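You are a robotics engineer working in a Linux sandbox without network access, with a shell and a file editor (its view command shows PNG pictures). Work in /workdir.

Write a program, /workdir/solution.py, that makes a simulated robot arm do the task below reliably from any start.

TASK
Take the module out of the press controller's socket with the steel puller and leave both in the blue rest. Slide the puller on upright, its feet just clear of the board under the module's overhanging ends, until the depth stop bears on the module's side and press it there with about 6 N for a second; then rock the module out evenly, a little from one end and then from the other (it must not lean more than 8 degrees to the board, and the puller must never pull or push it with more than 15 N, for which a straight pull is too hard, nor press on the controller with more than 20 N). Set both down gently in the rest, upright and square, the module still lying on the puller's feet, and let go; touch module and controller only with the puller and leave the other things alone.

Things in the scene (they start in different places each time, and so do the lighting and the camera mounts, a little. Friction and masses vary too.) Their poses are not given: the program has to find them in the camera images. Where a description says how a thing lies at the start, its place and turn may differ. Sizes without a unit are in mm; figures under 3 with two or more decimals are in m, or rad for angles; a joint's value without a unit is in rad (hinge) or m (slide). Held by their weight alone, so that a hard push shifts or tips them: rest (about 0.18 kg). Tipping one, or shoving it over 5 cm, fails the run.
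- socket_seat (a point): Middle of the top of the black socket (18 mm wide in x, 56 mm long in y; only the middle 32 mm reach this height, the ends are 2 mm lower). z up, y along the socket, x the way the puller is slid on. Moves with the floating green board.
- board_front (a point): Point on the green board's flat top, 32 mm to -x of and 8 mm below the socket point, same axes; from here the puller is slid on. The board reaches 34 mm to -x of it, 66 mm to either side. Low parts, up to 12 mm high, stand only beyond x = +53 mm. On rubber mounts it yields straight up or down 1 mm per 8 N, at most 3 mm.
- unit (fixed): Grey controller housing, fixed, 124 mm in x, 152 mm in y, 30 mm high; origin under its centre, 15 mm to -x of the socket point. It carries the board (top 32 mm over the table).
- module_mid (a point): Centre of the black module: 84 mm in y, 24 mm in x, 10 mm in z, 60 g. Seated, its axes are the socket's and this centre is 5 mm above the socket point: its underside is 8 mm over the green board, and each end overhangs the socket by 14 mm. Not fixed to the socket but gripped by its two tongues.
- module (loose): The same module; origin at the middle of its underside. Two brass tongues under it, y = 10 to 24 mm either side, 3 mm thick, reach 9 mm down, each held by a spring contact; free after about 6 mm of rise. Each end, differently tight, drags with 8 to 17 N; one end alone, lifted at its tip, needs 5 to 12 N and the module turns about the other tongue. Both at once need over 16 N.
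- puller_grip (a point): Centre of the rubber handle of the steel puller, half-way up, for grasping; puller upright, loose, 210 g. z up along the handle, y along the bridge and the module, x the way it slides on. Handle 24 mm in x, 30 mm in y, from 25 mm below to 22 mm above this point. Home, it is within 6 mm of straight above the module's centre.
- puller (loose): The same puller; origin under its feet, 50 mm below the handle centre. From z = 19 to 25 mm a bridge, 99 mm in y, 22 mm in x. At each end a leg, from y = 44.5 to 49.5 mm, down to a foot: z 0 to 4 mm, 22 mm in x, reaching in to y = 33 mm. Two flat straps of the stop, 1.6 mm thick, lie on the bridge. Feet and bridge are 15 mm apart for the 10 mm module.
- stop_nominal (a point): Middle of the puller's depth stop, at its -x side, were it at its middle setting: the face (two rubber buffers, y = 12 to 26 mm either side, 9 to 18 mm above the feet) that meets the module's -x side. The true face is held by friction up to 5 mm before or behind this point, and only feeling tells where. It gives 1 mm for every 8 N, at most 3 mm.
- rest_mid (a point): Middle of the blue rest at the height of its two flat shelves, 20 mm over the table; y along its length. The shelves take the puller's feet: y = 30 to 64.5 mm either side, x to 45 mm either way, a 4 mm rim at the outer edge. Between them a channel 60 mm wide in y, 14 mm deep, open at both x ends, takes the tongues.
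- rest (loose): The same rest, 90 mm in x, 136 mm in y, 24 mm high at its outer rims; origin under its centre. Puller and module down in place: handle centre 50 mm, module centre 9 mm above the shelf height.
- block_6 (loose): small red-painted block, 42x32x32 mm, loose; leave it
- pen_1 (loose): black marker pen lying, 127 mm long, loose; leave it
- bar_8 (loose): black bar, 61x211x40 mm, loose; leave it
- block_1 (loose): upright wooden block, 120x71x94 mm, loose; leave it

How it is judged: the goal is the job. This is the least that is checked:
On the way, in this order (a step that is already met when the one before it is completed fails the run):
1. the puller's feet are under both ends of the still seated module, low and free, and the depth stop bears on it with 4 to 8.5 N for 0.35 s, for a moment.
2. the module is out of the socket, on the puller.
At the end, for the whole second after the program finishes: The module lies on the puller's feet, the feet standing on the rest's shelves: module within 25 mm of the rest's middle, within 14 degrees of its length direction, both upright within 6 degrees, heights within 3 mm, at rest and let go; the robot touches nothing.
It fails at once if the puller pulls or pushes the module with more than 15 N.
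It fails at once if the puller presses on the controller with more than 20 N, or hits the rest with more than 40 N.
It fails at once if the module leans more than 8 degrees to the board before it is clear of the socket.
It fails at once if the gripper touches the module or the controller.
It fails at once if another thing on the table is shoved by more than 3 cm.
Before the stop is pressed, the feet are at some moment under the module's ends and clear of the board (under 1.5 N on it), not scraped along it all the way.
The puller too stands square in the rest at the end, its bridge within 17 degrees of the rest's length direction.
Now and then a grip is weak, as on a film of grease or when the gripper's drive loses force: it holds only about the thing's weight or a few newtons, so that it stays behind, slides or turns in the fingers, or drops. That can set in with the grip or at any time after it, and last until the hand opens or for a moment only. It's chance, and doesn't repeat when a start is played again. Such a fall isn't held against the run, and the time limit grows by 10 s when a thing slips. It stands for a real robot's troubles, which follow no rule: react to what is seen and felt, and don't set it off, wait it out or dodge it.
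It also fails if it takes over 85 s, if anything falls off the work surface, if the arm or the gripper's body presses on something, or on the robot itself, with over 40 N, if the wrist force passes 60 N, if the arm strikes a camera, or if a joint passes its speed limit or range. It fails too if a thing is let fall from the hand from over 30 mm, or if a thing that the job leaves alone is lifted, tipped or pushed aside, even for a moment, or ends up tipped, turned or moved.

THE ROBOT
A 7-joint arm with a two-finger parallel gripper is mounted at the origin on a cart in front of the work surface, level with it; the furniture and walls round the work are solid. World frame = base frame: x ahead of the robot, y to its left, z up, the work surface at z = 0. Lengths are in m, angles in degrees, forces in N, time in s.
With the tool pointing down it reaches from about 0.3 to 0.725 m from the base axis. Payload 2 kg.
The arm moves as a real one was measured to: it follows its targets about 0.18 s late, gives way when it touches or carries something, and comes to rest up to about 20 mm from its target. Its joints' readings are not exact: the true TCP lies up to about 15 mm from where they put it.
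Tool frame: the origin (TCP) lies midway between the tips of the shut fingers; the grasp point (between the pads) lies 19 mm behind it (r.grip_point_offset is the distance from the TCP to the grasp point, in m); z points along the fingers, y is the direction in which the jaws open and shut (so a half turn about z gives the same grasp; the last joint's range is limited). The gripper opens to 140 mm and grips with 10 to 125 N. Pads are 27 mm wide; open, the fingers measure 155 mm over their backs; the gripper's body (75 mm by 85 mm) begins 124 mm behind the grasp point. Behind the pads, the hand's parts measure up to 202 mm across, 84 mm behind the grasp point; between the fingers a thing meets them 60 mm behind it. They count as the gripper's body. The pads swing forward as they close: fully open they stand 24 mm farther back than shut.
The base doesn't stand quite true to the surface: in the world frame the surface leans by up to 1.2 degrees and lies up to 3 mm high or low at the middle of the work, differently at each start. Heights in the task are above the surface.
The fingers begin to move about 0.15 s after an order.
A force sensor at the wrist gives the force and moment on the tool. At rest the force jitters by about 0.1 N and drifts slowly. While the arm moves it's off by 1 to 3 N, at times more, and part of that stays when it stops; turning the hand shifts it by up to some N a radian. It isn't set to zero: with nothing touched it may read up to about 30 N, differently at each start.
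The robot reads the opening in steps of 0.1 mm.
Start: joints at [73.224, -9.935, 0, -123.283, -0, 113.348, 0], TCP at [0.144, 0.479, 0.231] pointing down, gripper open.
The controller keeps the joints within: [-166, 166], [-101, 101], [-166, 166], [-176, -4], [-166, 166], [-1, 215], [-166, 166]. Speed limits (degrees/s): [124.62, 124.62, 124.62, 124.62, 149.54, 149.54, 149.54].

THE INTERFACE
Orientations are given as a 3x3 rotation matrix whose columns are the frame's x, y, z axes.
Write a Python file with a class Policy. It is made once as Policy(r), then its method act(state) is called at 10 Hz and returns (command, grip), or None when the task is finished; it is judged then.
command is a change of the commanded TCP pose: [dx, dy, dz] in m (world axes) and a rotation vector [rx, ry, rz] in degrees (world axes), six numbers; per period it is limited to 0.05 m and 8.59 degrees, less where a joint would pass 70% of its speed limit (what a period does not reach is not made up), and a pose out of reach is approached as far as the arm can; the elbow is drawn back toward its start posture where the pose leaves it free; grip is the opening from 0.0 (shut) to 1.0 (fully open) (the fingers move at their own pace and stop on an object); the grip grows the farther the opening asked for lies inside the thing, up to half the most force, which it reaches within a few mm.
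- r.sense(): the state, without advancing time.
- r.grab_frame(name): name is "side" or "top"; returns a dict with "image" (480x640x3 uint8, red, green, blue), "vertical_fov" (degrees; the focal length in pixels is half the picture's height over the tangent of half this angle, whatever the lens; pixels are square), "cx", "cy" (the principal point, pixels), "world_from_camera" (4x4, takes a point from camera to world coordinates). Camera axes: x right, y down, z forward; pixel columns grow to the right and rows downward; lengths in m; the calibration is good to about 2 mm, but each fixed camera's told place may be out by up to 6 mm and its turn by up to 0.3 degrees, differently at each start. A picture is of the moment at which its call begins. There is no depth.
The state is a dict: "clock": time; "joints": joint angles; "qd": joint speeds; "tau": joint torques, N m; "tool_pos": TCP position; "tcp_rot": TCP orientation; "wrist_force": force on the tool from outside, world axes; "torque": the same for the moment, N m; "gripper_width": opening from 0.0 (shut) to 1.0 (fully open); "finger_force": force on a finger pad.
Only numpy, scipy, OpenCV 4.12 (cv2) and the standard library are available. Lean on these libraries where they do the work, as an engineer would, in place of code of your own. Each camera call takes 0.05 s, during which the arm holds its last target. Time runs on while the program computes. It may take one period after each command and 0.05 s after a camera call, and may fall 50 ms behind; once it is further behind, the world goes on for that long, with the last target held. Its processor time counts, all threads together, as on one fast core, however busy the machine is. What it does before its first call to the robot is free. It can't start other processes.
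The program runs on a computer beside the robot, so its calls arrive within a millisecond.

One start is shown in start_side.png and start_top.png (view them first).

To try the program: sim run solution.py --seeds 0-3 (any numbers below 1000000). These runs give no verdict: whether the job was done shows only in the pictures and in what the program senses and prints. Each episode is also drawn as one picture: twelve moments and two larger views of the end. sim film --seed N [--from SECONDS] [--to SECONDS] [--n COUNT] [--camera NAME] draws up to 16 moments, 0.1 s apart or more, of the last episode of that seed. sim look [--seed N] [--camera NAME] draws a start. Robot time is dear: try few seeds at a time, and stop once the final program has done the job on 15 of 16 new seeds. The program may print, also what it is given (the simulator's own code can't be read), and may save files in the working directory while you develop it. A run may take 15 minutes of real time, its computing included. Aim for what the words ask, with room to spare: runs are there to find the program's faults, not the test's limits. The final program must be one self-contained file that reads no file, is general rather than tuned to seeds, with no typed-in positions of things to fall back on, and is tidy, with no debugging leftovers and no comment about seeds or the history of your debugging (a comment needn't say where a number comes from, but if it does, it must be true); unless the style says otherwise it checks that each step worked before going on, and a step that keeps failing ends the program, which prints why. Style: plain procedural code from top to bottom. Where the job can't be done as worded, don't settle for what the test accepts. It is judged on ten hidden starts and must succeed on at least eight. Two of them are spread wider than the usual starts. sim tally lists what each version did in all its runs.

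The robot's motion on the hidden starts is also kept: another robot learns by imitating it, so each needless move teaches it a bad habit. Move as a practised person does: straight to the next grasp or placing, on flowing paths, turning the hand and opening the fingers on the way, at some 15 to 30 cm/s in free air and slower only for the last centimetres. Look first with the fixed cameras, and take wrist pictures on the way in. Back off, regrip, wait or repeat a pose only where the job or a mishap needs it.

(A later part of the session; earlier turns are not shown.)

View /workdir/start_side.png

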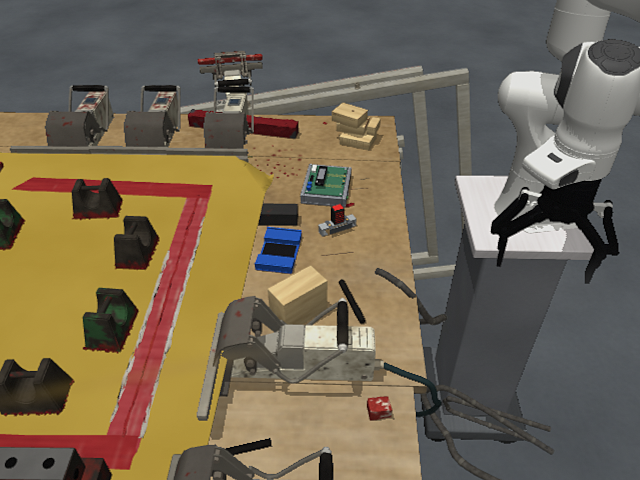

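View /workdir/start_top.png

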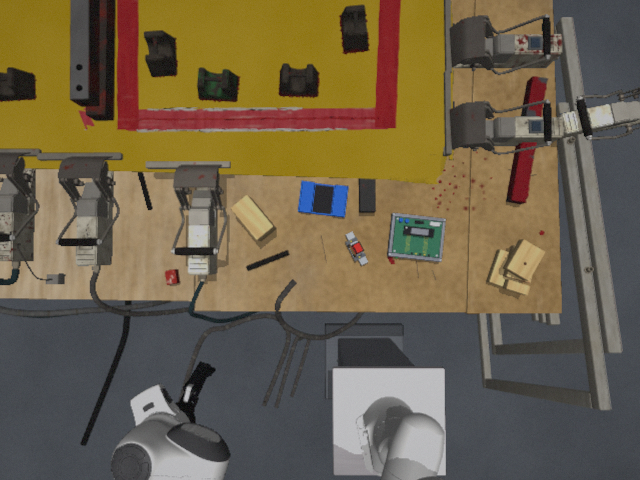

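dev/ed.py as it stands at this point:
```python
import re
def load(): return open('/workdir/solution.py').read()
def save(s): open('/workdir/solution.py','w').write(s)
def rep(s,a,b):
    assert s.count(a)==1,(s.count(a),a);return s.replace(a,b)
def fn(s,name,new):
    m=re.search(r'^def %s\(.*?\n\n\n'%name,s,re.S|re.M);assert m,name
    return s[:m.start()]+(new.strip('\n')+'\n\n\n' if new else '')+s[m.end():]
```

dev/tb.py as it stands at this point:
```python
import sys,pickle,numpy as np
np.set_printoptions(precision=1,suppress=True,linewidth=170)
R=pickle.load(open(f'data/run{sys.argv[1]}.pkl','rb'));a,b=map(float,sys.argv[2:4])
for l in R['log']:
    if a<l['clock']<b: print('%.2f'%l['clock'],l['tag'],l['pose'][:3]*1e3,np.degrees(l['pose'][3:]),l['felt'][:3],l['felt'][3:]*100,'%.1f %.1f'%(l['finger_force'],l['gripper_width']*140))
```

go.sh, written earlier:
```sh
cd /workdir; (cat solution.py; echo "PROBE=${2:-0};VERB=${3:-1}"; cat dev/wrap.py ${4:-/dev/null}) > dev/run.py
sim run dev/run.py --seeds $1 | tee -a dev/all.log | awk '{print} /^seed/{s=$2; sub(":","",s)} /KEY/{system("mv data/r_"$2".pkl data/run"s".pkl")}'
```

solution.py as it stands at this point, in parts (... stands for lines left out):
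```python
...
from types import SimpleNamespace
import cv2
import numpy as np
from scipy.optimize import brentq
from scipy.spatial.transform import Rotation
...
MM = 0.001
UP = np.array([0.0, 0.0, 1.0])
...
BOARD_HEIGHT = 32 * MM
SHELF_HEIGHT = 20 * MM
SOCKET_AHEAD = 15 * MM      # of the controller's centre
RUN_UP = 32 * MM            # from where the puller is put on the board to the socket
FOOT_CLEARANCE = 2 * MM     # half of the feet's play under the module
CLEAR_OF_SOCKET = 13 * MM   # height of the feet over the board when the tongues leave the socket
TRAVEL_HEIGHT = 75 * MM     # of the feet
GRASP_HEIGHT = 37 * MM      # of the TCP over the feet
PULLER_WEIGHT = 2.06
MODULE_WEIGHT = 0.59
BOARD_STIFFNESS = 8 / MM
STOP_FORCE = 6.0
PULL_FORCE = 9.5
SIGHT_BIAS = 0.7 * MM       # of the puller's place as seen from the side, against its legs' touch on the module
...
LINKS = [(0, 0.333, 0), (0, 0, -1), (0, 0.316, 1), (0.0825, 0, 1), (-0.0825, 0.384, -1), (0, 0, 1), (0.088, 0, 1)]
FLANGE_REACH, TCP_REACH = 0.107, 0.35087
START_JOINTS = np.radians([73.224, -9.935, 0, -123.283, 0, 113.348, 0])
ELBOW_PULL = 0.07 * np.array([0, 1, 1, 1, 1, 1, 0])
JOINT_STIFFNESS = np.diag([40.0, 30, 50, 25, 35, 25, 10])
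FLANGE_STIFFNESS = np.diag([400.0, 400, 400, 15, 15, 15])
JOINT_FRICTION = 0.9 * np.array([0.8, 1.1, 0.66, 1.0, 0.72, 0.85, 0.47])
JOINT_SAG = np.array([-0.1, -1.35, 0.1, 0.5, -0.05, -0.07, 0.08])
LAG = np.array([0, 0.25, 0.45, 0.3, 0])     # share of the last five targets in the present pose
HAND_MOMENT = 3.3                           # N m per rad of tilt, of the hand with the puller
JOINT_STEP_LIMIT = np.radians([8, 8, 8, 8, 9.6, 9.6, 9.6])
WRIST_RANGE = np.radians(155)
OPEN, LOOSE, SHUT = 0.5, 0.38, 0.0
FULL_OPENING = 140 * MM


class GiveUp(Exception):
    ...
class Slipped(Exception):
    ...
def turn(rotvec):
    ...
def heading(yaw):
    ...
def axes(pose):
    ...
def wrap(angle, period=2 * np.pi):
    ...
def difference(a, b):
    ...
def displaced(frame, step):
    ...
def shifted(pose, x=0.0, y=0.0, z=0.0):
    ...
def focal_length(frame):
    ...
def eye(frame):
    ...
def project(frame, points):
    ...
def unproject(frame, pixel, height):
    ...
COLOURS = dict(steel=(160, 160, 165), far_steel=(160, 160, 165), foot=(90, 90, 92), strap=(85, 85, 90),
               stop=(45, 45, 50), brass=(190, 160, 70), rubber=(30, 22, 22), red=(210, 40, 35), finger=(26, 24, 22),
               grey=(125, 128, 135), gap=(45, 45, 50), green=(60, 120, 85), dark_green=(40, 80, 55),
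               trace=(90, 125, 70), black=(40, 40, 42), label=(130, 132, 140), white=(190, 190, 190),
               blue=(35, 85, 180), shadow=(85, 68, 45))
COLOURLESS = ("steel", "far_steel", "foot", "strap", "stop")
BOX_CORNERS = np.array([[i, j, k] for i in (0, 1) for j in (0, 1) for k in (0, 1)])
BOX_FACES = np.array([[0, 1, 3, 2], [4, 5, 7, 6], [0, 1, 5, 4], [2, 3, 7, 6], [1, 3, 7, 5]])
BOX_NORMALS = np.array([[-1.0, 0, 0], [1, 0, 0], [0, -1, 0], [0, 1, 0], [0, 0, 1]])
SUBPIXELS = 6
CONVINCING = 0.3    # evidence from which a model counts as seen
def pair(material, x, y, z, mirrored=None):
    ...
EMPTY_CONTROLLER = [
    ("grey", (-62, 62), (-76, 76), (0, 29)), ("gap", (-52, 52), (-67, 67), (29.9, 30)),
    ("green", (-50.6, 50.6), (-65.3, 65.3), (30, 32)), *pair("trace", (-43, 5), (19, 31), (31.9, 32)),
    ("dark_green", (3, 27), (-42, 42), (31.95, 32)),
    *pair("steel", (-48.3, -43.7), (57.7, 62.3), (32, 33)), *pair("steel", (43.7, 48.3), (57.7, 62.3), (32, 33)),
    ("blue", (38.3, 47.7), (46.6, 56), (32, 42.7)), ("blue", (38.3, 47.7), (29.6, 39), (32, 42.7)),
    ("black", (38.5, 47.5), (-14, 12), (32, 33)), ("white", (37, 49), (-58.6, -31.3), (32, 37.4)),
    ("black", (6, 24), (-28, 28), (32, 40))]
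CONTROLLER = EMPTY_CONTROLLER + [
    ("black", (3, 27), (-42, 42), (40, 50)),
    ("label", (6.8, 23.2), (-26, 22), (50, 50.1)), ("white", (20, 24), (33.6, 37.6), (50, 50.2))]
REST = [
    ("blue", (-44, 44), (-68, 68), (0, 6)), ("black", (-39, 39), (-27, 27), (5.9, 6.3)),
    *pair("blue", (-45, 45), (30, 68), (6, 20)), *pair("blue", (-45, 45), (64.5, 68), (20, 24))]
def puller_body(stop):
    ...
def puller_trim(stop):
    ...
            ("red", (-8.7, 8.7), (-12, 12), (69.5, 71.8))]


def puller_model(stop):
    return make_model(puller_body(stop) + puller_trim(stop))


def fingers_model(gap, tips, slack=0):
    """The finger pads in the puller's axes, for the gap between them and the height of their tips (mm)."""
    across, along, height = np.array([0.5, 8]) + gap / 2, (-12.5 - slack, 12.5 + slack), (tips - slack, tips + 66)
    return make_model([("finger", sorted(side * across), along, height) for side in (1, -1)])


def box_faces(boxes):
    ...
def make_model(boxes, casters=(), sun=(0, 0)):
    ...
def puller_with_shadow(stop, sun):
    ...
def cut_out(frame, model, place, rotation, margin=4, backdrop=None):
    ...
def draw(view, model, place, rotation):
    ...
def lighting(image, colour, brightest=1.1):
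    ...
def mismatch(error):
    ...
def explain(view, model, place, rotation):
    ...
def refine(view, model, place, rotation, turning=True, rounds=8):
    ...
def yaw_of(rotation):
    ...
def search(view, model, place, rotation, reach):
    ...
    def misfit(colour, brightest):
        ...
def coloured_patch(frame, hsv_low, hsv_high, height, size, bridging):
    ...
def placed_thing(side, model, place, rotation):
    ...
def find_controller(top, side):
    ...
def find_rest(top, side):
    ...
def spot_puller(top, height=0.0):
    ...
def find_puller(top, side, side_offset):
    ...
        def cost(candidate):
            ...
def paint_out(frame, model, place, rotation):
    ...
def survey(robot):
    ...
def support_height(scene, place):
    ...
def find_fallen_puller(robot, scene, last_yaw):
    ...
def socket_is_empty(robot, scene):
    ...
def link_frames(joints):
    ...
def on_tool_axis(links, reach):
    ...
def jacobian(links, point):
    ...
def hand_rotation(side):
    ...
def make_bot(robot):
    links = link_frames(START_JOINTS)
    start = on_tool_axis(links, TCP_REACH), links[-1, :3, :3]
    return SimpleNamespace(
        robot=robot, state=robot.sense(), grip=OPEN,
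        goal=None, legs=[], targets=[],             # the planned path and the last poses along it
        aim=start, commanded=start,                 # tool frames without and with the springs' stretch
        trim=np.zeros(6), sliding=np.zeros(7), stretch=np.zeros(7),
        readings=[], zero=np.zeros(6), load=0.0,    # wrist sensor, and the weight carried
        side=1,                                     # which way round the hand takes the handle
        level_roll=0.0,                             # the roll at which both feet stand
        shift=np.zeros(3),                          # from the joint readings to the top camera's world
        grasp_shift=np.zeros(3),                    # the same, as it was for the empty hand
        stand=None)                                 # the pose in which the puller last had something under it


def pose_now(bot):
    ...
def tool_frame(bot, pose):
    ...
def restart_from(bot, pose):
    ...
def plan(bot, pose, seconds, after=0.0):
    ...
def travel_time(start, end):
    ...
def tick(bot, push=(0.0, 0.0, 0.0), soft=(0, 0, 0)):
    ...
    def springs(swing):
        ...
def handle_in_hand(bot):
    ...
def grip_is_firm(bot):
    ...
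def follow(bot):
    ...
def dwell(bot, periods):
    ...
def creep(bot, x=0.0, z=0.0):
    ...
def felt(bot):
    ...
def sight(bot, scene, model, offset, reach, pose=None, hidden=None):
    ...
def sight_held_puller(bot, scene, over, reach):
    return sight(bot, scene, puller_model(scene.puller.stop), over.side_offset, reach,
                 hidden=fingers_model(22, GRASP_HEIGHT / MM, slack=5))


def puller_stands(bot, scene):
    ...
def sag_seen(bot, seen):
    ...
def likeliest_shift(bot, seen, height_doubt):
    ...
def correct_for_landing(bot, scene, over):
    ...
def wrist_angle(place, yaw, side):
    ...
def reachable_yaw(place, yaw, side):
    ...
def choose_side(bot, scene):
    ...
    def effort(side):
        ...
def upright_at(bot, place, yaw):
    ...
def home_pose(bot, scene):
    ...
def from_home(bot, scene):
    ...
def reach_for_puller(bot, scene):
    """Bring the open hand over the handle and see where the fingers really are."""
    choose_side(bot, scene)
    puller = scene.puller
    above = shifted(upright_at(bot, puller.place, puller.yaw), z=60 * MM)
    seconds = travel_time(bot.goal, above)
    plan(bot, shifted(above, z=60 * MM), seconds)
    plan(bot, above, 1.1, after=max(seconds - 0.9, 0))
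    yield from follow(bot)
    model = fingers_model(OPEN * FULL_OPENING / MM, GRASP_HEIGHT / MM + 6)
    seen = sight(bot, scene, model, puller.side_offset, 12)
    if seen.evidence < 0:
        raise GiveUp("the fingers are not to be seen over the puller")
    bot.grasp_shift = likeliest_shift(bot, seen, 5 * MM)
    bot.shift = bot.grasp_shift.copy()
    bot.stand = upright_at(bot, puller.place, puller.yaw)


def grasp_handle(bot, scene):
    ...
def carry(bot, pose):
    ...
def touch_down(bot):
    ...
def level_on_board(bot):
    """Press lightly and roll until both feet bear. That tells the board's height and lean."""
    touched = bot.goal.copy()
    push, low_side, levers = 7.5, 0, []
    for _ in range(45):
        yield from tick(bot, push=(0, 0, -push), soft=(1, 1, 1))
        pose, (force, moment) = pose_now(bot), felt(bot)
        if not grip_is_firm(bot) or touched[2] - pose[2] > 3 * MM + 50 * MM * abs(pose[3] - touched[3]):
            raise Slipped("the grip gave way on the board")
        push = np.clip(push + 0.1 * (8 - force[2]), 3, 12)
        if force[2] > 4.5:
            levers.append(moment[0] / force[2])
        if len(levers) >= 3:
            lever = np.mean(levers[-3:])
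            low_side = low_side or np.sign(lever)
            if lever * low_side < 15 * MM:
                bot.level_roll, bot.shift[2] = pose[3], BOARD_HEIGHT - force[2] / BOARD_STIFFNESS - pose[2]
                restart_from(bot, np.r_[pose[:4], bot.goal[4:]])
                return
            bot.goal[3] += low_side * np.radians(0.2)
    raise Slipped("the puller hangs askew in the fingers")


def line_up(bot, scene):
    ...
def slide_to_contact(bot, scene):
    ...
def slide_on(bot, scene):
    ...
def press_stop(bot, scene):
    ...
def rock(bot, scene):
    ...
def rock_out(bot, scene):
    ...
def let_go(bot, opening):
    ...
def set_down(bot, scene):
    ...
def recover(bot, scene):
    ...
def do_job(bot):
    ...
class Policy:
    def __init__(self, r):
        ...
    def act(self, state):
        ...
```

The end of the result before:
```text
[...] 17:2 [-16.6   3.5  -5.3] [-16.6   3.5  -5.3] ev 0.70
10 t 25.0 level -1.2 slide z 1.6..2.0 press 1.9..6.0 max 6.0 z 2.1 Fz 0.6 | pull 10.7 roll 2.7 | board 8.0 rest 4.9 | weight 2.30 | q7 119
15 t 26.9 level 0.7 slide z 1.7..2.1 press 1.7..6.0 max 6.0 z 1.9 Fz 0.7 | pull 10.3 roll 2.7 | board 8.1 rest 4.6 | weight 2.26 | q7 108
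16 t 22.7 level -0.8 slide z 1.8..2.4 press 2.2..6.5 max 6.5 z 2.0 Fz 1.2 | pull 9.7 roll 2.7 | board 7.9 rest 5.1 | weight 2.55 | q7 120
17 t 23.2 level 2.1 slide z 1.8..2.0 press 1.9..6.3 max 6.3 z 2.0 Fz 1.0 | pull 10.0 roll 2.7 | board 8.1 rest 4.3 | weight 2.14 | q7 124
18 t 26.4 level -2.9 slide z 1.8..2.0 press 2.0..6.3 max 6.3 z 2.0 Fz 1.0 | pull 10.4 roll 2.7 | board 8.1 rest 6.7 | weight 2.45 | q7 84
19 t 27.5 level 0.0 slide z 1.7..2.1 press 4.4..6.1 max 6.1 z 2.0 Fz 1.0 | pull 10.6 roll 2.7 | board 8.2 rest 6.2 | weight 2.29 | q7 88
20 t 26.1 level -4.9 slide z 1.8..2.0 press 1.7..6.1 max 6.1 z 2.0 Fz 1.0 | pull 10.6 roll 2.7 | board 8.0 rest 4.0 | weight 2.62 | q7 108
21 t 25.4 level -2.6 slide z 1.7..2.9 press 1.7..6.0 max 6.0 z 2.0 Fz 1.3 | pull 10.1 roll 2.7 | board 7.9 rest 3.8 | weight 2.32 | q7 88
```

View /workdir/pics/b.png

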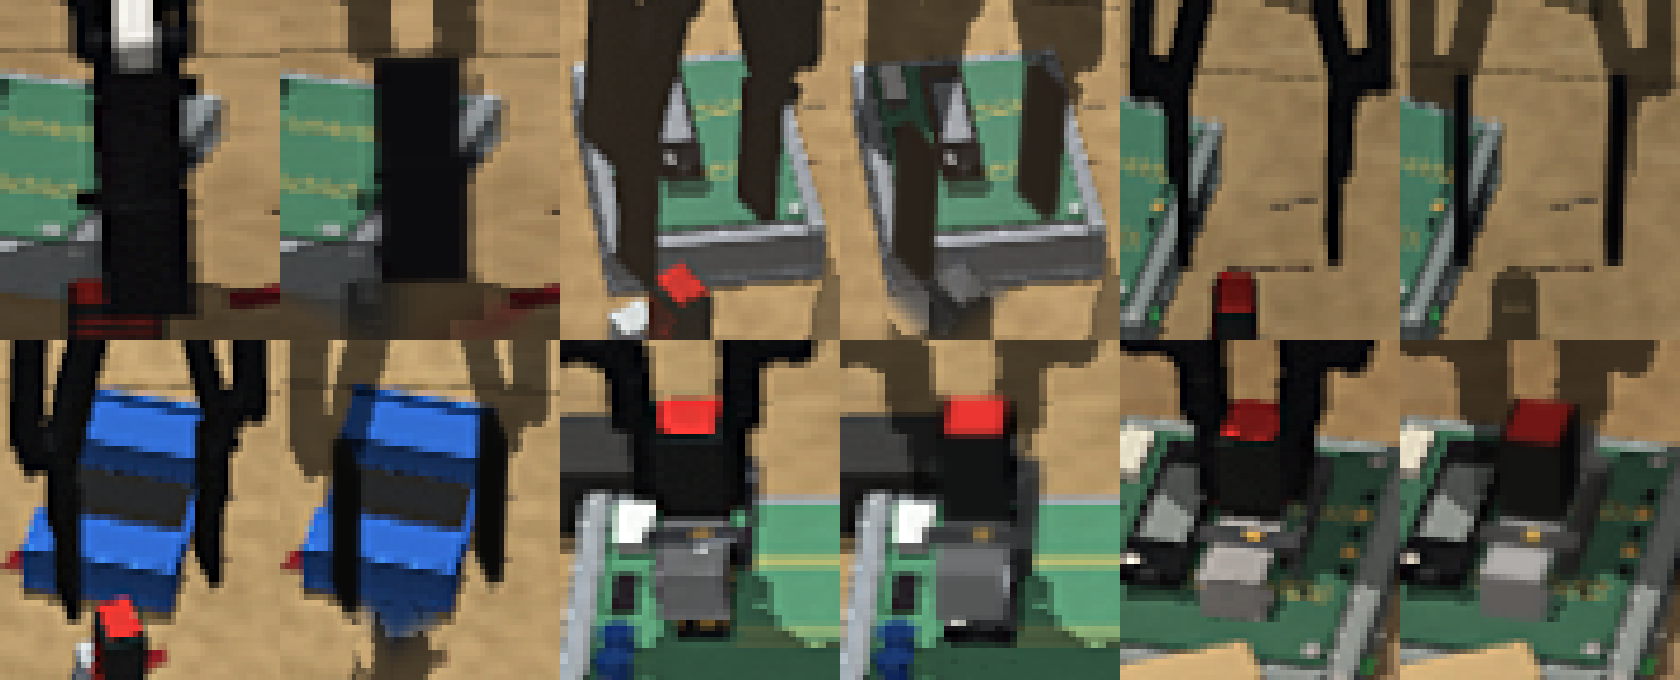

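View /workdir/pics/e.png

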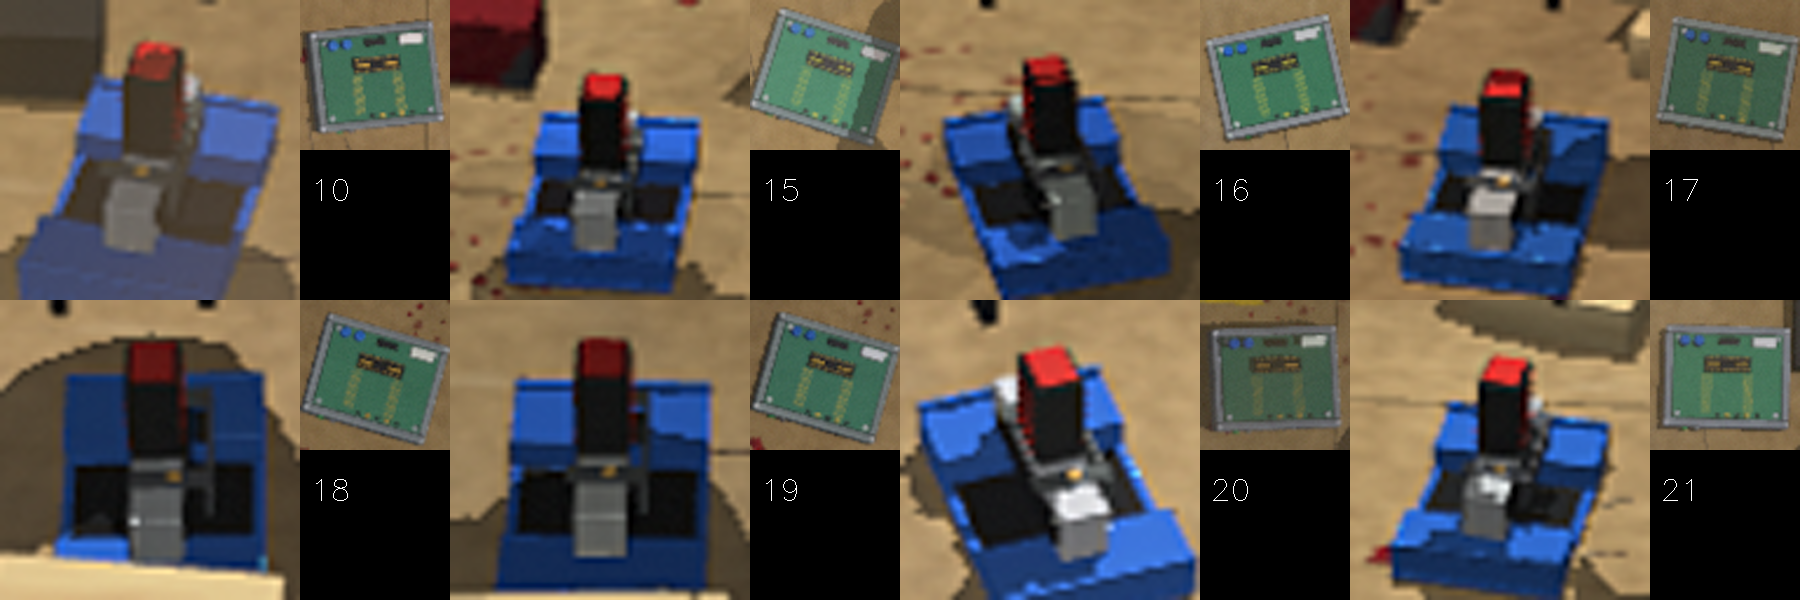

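```bash
cd /workdir; python3 - <<'E'
import sys;sys.path.insert(0,'/workdir/dev')
from ed import *
s=load()
s=rep(s,'''puller.yaw), z=60 * MM)
    seconds = travel_time(bot.goal, above)
    plan(bot, shifted(above, z=60 * MM), seconds)
    plan(bot, above, 1.1, after=max(seconds - 0.9, 0))
    yield from follow(bot)
    model = fingers_model(OPEN * FULL_OPENING / MM, GRASP_HEIGHT / MM + 6)
    seen = sight(bot, scene, model, puller.side_offset, 12)
''','''puller.yaw), z=120 * MM)
    seconds = travel_time(bot.goal, above)
    plan(bot, above, seconds)
    plan(bot, shifted(above, z=-60 * MM), 1.0, after=seconds - 0.7)
    yield from follow(bot, leave=0.35)
    model = fingers_model(OPEN * FULL_OPENING / MM, GRASP_HEIGHT / MM + 6, 50)
    seen = sight(bot, scene, model, puller.side_offset, 10)
''')
s=rep(s,"(gap, tips, slack=0)","(gap, tips, length, slack=0)")
s=rep(s,'''for the gap between them and the height of their tips (mm)."""
    across, along, height = np.array([0.5, 8]) + gap / 2, (-12.5 - slack, 12.5 + slack), (tips - slack, tips + 66)
''','''from their gap, the height of their tips and their length (mm)."""
    across, along = np.array([0.5, 8]) + gap / 2, (-12.5 - slack, 12.5 + slack)
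    height = tips - slack, tips + length
''')
s=rep(s,"GRASP_HEIGHT / MM, slack=5","GRASP_HEIGHT / MM, 66, slack=5")
s=fn(s,'follow','''
def follow(bot, leave=0.0):
    """Run along the planned path, but for its last `leave` seconds."""
    while any(leg.seconds - leg.time > leave for leg in bot.legs):
        yield from tick(bot)
''')
s=rep(s,"        shift=np.zeros(3),       ","        shift=USUAL_SHIFT.copy(),")
s=rep(s,"HAND_MOMENT =","USUAL_SHIFT = np.array([-8, 5, -3]) * MM    # mean error of the joint readings against the top camera\nHAND_MOMENT =")
s=rep(s,"low_side * np.radians(0.2)","low_side * np.radians(0.2 if len(levers) < 10 else 0.3)")
s=rep(s,"[]\n    for _ in range(45):","[]\n    for _ in range(36):")
save(s)
E
cat > dev/inject.py <<'E'
_Q=Policy
class Policy(_Q):
    n=0
    def act(s,st):
        where,delay,dur,opening=FAULT
        if delay<=s.n<delay+dur+4 and s.bot.grip==0: st=dict(st,finger_force=60.)
        o=super().act(st)
        if o is None: return o
        g=s.steps;names=[]
        while g is not None: names.append(g.gi_code.co_name);g=g.gi_yieldfrom
        if s.n or where in names: s.n+=1
        if s.n==delay: print('FAULT at',st['clock'])
        if delay<=s.n<delay+dur and o[1]==0: return o[0],opening/140
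        return o
E
cat > dev/inj.sh <<'E'
(echo "FAULT=$2"; cat dev/inject.py) > dev/f.py; bash dev/go.sh $1 0 1 dev/f.py
E
bash dev/inj.sh 18 "('line_up',1,6,25)"; bash dev/inj.sh 22 "('line_up',16,3,26)";  bash dev/inj.sh 23 "('rock',18,4,25)"; bash dev/inj.sh 24 "('set_down',16,3,26)"
```

```text
seed 18: ran (28.78 s, 0.38 s of it while the program computed)
  peaks (forces smoothed over 0.04 s; joint_speed as a share of its limit): {'wrist_N': 11.94, 'joint_speed': 0.56}
  printed:
    KEY 0.407054 unit [ 0.55 -0.09  0.  ] -17 puller [ 0.51  0.08 -0.  ] -88 -15 rest [0.6  0.27 0.  ]
     see t3.2 [-7.5   9.62 -3.  ] d [0.5  4.62] ev 0.85 h 54.5
    FAULT at 4.6333
    Gripping again: the puller left the fingers
     see t5.8 [-7.33  8.55 -4.63] d [0.12 0.96] ev 0.75 h 42.0
     see t9.8 [-6.2  13.64 -2.01] d [1.4  5.77] ev 0.73 h 21.4
     see t13.1 [-6.81 15.31 -2.46] d [-0.78  5.  ] ev 0.72 h -4.7
     contact 3.6 (expected 3) [-1.27 -0.46  0.36] [ 0.18 -0.09 -0.01]
     see t21.9 [-5.99 18.11 -2.46] d [0.62 2.12] ev 0.68 h 28.7
     see t24.7 [-12.32  11.37  -2.46] d [-5.71 -4.62] ev 0.80 h 13.9
     see t27.3 [-12.94  11.99  -0.85] d [-0.4  -0.97] ev 0.79 h 73.6
seed 18 drawn, picture: /workdir/pics/film_52_18.png
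1 run
seed 22: ran (14.87 s, 0.33 s of it while the program computed)
  peaks (forces smoothed over 0.04 s; joint_speed as a share of its limit): {'wrist_N': 8.02, 'joint_speed': 0.28}
  printed:
    KEY 0.473048 unit [ 0.46 -0.12  0.  ] 6 puller [0.5 0.1 0. ] 53 -13 rest [0.62 0.27 0.  ]
     see t3.0 [-10.46   2.61  -3.  ] d [-2.46 -2.39] ev 0.61 h 61.5
    FAULT at 6.075
     see t6.8 [-1.68 53.16 -1.18] d [ 8.48 49.05] ev 0.46 h 3.3
    Gripping again: the puller has slid down in the fingers
    Gripping again: the fingers got no firm hold of the handle
     see t11.8 [-4.48 17.11 -2.14] d [ 5.97 13.41] ev -0.99 h -13.7
    Giving up: no upright puller is to be seen
seed 22 drawn, picture: /workdir/pics/film_53_22.png
1 run
seed 23: ran (28.27 s, 0.37 s of it while the program computed)
  peaks (forces smoothed over 0.04 s; joint_speed as a share of its limit): {'wrist_N': 12.62, 'joint_speed': 0.53}
  printed:
    KEY 0.432787 unit [0.58 0.18 0.  ] -16 puller [0.42 0.09 0.  ] 44 -17 rest [ 0.48 -0.06  0.  ]
     see t2.9 [-7.92  5.41 -3.  ] d [0.08 0.41] ev 0.78 h 60.6
     see t6.3 [-9.05  3.58 -2.03] d [-1.32 -1.59] ev 0.69 h 22.4
     see t9.1 [-8.92  1.07 -2.67] d [ 0.18 -3.26] ev 0.68 h 1.9
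     contact 5.3 (expected 5) [-1.8  -0.09  0.54] [ 0.07 -0.05 -0.03]
    FAULT at 15.4167
     see t15.9 [-15.63  28.27  -2.67] d [-6.89 26.52] ev 0.62 h 0.5
    Gripping again: the grip gave way while rocking
     see t21.4 [-8.65  2.71 -1.98] d [-0.18  0.37] ev 0.36 h 29.2
     see t23.8 [-8.    5.98 -1.98] d [0.46 3.64] ev 0.83 h 10.9
     see t26.8 [-7.07  5.44 -3.51] d [0.96 1.64] ev 0.81 h 66.0
seed 23 drawn, picture: /workdir/pics/film_54_23.png
1 run
seed 24: ran (24.0 s, 0.3 s of it while the program computed)
  peaks (forces smoothed over 0.04 s; joint_speed as a share of its limit): {'wrist_N': 12.12, 'joint_speed': 0.4}
  printed:
    KEY 0.440629 unit [ 0.49 -0.1   0.  ] 0 puller [0.44 0.04 0.  ] 68 -9 rest [0.56 0.18 0.  ]
     see t3.1 [-14.05  10.84  -3.  ] d [-6.05  5.84] ev 0.84 h 48.6
     see t6.7 [-12.89  14.61  -3.5 ] d [0.64 6.23] ev 0.82 h 19.9
     see t9.9 [-12.36  15.57  -1.49] d [0.61 4.62] ev 0.85 h -4.3
     contact -1.8 (expected -3) [-1.66 -0.35  0.52] [ 0.03 -0.06 -0.02]
     see t18.1 [-12.36  16.33  -1.49] d [-0.    0.06] ev 0.74 h 23.7
    FAULT at 19.6
    Gripping again: the puller left the fingers
    Giving up: no upright puller is to be seen
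seed 24 drawn, picture: /workdir/pics/film_55_24.png
1 run
```

```bash
cd /workdir; python3 dev/tb.py 22 5.9 12; python3 dev/tb.py 24 19.4 20.8; cat > dev/last.py <<'E'
import sys,pickle,cv2,numpy as np
o=[]
for s in sys.argv[1:]:
    P=pickle.load(open(f'data/run{s}.pkl','rb'))['pics'];o.append(np.hstack([cv2.resize(a[...,::-1],None,fx=3.5,fy=3.5,interpolation=cv2.INTER_CUBIC) for a in(P[-2][1]['image'][160:320,260:500],P[-1][1]['image'][130:290,220:420])]))
cv2.imwrite('pics/b.png',np.vstack(o))
E
python3 dev/last.py 22 24
```

View /workdir/pics/b.png

```text
5.97 carry [479.9 -27.9  76.6] [-0.   0.2 28.3] [-0.1  0.  -0.1] [19.8 -8.3 -4.8] 60.9 21.9
6.08 carry [473.3 -51.8  76.8] [ 0.   0.2 23.3] [-0.7 -0.   0.1] [ 24.1 -32.2  -5.2] 60.9 21.9
6.17 carry [467.  -73.9  76.9] [ 0.   0.1 18.6] [ 0.6 -0.3  0.3] [37.4 16.  -5. ] 60.0 21.9
6.28 carry [461.5 -93.4  76.4] [ 0.  -0.1 14.4] [-0.4 -0.9  3.3] [ 66.8 -19.7  -6.3] 60.0 25.9
6.38 carry [ 457.5 -109.3   75.1] [ 0.  -0.2 10.8] [-0.5 -0.9  2.4] [ 63.3 -11.4  -1.4] 60.0 26.0
6.47 carry [ 454.3 -120.3   73.1] [ 0.  -0.2  8.3] [-0.8 -0.3  2.3] [ 50.1 -28.3  -5.7] 60.0 26.0
6.58 carry [ 452.  -125.6   70.9] [ 0.1 -0.3  6.9] [-1.4  0.4  6.8] [ 73.8 -25.7  -5.9] 60.0 19.3
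6.67 carry [ 451.9 -125.8   70.8] [ 0.2 -0.3  6.5] [-1.8  0.3  8.6] [65.5 -6.4 -3.4] 60.0 18.7
6.78 touch_down [ 452.  -125.6   70.7] [ 0.2 -0.4  6.6] [-2.3 -0.   9.2] [ 61.7 -12.6  -3.8] 60.0 18.7
6.92 touch_down [ 452.  -125.7   70.5] [ 0.2 -0.4  6.6] [-1.1  0.3  5.2] [-0.3 15.9  0.3] 60.2 18.7
7.03 touch_down [ 452.1 -125.6   70.6] [ 0.1 -0.4  6.3] [-0.6 -0.   3.6] [ 1.2 14.7  1.9] 60.2 18.7
7.12 touch_down [ 452.3 -125.4   70.9] [ 0.  -0.4  5.9] [-0.  -0.7  0.5] [3.3 7.5 1.9] 60.0 18.7
7.22 touch_down [ 452.2 -125.3   71.6] [-0.  -0.4  5.7] [ 1.3 -0.8 -5. ] [-6.7 -7.4 -0.1] 59.9 18.7
7.33 touch_down [ 452.  -125.2   72.1] [-0.1 -0.3  5.7] [ 2.5 -0.2 -7.1] [-20.3   4.1  -3.3] 59.9 18.7
7.42 touch_down [ 451.5 -125.    72.2] [-0.1 -0.2  5.7] [ 1.5  0.1 -7. ] [-18.1  -9.7  -1.8] 59.9 18.7
7.53 touch_down [ 451.4 -125.    72.1] [-0.1 -0.2  5.7] [ 1.5  0.2 -4.8] [-14.4  -3.3  -1.5] 60.0 18.7
7.62 touch_down [ 451.2 -125.1   71.9] [-0.2 -0.2  5.7] [ 1.2  0.2 -2.5] [-3.3 -2.2 -1.6] 60.2 18.7
7.72 touch_down [ 451.1 -125.2   71.8] [-0.2 -0.1  5.7] [ 0.9  0.2 -0.6] [-1.8  6.3 -0.8] 59.9 18.7
7.83 touch_down [ 451.  -125.2   71.8] [-0.2 -0.1  5.7] [0.4 0.2 0.8] [-4.4  0.1 -0.9] 59.9 18.7
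7.92 touch_down [ 450.8 -125.2   71.7] [-0.2 -0.1  5.6] [0.1 0.  1.2] [ 3.4 -6.7 -0.9] 60.0 18.7
8.03 level_on_board [ 450.8 -125.3   71.5] [-0.1 -0.1  5.7] [-0.1  0.2  1.7] [-3.  -6.3 -1.3] 60.1 18.7
8.12 level_on_board [ 450.6 -125.3   71.3] [-0.1 -0.2  5.7] [0.2 0.  2.6] [ 5.  -3.7 -1.2] 60.3 18.7
8.22 level_on_board [ 450.1 -125.4   70.4] [-0.1 -0.1  5.7] [ 0.9 -0.3  6.9] [13.6 -4.  -3.4] 61.3 18.7
8.32 level_on_board [ 450.  -125.5   70.1] [-0.1 -0.   5.7] [ 0.6 -0.   7.8] [18.1  6.3 -3.1] 61.4 18.7
8.43 level_on_board [ 450.  -125.5   70.2] [-0.1 -0.   5.7] [ 0.2 -0.3  7.6] [ 22.1 -12.3  -3.2] 61.3 18.7
8.53 level_on_board [ 450.  -125.5   70.2] [-0.1 -0.   5.7] [ 0.3 -0.1  7.8] [15.7 -7.2 -4.3] 61.3 18.7
8.62 level_on_board [ 450.  -125.4   70.2] [ 0.  -0.   5.8] [ 0.4 -0.   7.6] [ 9.8 -5.6 -4.3] 61.3 18.7
8.72 level_on_board [ 449.9 -125.4   70.1] [ 0.2 -0.   5.8] [0.4 0.  7.9] [12.2 -5.8 -4.1] 61.3 18.7
8.82 level_on_board [ 449.8 -125.3   70. ] [ 0.4 -0.   5.8] [ 0.6 -0.1  7.7] [20.2  3.7 -3.2] 61.3 18.7
8.93 level_on_board [ 449.7 -125.3   70. ] [ 0.6 -0.   5.9] [0.5 0.1 7.8] [10.9 -2.1 -4.3] 61.3 18.7
9.03 level_on_board [ 449.6 -125.2   69.9] [0.8 0.  5.9] [0.4 0.3 7.9] [ 6.2 -3.2 -3. ] 61.3 18.7
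9.12 recover [ 449.5 -125.1   69.8] [1.  0.  5.9] [0.5 0.2 8.1] [10.9  0.7 -3.8] 61.3 18.7
9.22 recover [ 449.5 -125.1   69.8] [1.2 0.  5.9] [0.2 0.2 7.4] [17.  -2.9 -3.2] 61.2 18.7
9.32 let_go [ 449.9 -125.1   70.6] [1.3 0.  6. ] [-0.5  0.4  4.5] [ 4.3  7.  -0.1] 60.3 18.7
9.43 let_go [ 450.1 -124.8   70.7] [1.2 0.  6. ] [-0.5 -0.2  4. ] [ 5.7  6.  -1.7] 60.3 18.7
9.53 let_go [ 450.  -124.9   70.6] [1.2 0.1 6. ] [ 0.1 -0.3  0.4] [ 4.9 19.1  4.5] 0.1 28.6
9.62 grasp_handle [ 448.6 -124.4   69.2] [1.2 0.2 6. ] [ 0.2 -0.1  0.1] [ 4.7 14.2  1.8] 0.0 52.1
9.72 grasp_handle [ 446.8 -123.7   67.8] [1.3 0.4 6.1] [-0.3 -0.1  0.4] [6.4 1.  1.8] 0.0 53.2
9.82 grasp_handle [ 446.1 -123.7   66.2] [1.2 0.5 6. ] [-0.3 -0.2  0.6] [13.2 -2.5  1.9] 0.0 53.2
9.93 grasp_handle [ 446.5 -124.9   63.4] [0.8 0.4 6. ] [ 0.2 -0.2  0.1] [ 7.  15.7  1.5] 0.0 53.2
10.03 grasp_handle [ 447.2 -125.6   58.8] [0.4 0.3 6. ] [ 0.4 -0.3  0.5] [12.  24.7  0.4] 0.0 53.2
10.12 grasp_handle [ 447.7 -125.5   52.3] [0.1 0.2 6. ] [0.6 0.3 0.4] [-8.2 32.9  0.1] 0.0 53.2
10.22 grasp_handle [ 447.7 -125.    45. ] [-0.   0.2  6.1] [ 0.4  0.8 -0.1] [-27.2  22.    1.9] 0.0 53.2
10.32 grasp_handle [ 447.4 -125.1   38.1] [-0.   0.2  6. ] [-0.2 -0.4  0.1] [17.8  0.2  1.6] 0.0 53.2
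10.43 grasp_handle [ 447.  -125.2   32.9] [-0.   0.4  6. ] [-0.2 -0.1  1.7] [ 4.1 -8.5  0. ] 0.0 53.2
10.53 grasp_handle [ 446.  -125.    30.5] [0.  0.6 6. ] [ 0.  -0.1  1.5] [ 5.2  1.5 -0.8] 0.0 43.3
10.62 grasp_handle [ 446.4 -125.    30.5] [0.  0.5 6. ] [-0.1 -0.2  2. ] [ 7.8 -3.2  0.7] 0.0 18.3
10.72 grasp_handle [ 447.3 -125.1   30.7] [0.  0.4 5.9] [ 0.1 -0.1  2.3] [4.6 3.3 0.3] 0.0 0.1
10.82 grasp_handle [ 448.  -125.2   31.1] [0.  0.2 5.9] [ 0.1 -0.2  2.5] [ 6.7  3.8 -0.5] 0.0 0.0
10.93 grasp_handle [ 448.3 -125.3   31.4] [0.  0.1 5.9] [-0.  -0.3  2.1] [11.4 -0.3 -0.9] 0.0 0.0
11.03 grasp_handle [ 448.4 -125.3   31.5] [0.  0.1 5.9] [ 0.  -0.3  2.4] [ 9.8  1.  -0.6] 0.0 0.0
11.12 grasp_handle [ 448.3 -125.3   31.5] [0.  0.  5.9] [-0.1 -0.1  2.3] [ 2.3 -4.7 -0.8] 0.0 0.0
11.22 grasp_handle [ 448.2 -125.3   31.5] [ 0.  -0.   5.9] [0.1 0.  2.3] [-0.4  3.4  0.1] 0.0 0.0
11.32 grasp_handle [ 448.1 -125.2   31.5] [-0.  -0.   5.9] [ 0.1 -0.1  2.3] [ 5.7  5.1 -0.4] 0.0 0.0
11.43 let_go [ 448.1 -125.2   31.6] [-0.  -0.   5.9] [ 0.  -0.1  2.3] [ 3.6  1.4 -0. ] 0.0 0.0
11.53 let_go [ 448.1 -125.3   31.5] [-0.  -0.   5.9] [-0.1 -0.1  2.4] [ 4.3 -2.1 -0.1] 0.0 0.0
11.62 let_go [ 447.7 -125.2   31.3] [0.  0.  5.9] [-0.1 -0.1  2.3] [ 3.8 -6.8 -1.4] 0.0 9.9
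11.72 let_go [ 446.9 -125.1   30.6] [0.  0.1 5.9] [ 0.1 -0.5  2.3] [20.9  4.6 -1.1] 0.0 34.9
11.82 recover [ 446.8 -125.1   30. ] [ 0.  -0.   5.9] [ 0.5 -0.2  2.5] [ 8.  19.4 -0.7] 0.0 59.9
11.97 recover [ 446.9 -125.1   29.4] [-0.  -0.1  5.9] [-0.4 -0.4  2. ] [17.7 -6.9 -1.4] 0.0 69.9
19.50 carry [534.7   3.   79.2] [ 1.4 -0.  -6.8] [-0.9  0.6 -0.9] [-21.7 -41.5  -1.8] 62.0 21.4
19.60 carry [540.9  29.4  79.3] [ 1.4 -0.1 -8.3] [ 0.5  0.7 -1.6] [-21.7  15.6  -0.2] 62.0 21.4
19.70 carry [546.6  56.2  79.2] [ 1.5 -0.2 -9.8] [ 0.6  0.6 -1.1] [-15.7  18.6  -1.3] 60.0 21.4
19.80 carry [551.3  81.6  79.2] [  1.6  -0.1 -11.2] [-0.6 -0.2  0.9] [ 14.9 -21.8  -2.9] 60.0 25.7
19.90 carry [557.7 105.   81. ] [  1.7  -0.3 -12.6] [-0.7 -0.   2.9] [  6.7 -24.3  -1.9] 60.0 26.0
20.00 carry [564.  125.   81.5] [  1.7  -0.7 -13.8] [ 0.4 -0.3  3. ] [23.6 11.  -1.5] 60.0 26.0
20.10 let_go [567.7 141.2  78.8] [  1.6  -0.7 -14.8] [0.5 0.7 2.3] [-12.3  15.5  -2. ] 60.0 16.0
20.20 let_go [569.4 153.6  73.4] [  1.6  -0.4 -15.6] [0.2 0.7 3.1] [-11.5  -4.9  -2.4] 0.0 0.1
20.30 let_go [568.6 161.   66.6] [  1.5   0.1 -16. ] [-0.2  0.9  2. ] [-16.6  -5.7  -2.3] 0.0 9.9
20.40 let_go [567.9 162.2  60.8] [  1.4   0.6 -16.2] [-0.  -0.2  1.4] [18.4 -4.8 -2.6] 0.0 34.9
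20.50 recover [567.6 160.3  58.2] [  1.2   0.8 -16.4] [ 0.1 -0.4  1.4] [22.2  2.  -3.2] 0.0 59.9
20.60 recover [569.2 158.5  58.5] [  1.3   0.6 -16.6] [0.5 0.1 1.9] [10.6  8.6 -1.9] 0.0 69.9
20.70 recover [570.6 157.6  59.8] [  1.3   0.5 -16.7] [ 0.  -0.1  1.3] [ 7.4 -1.  -2.6] 0.0 69.9
```

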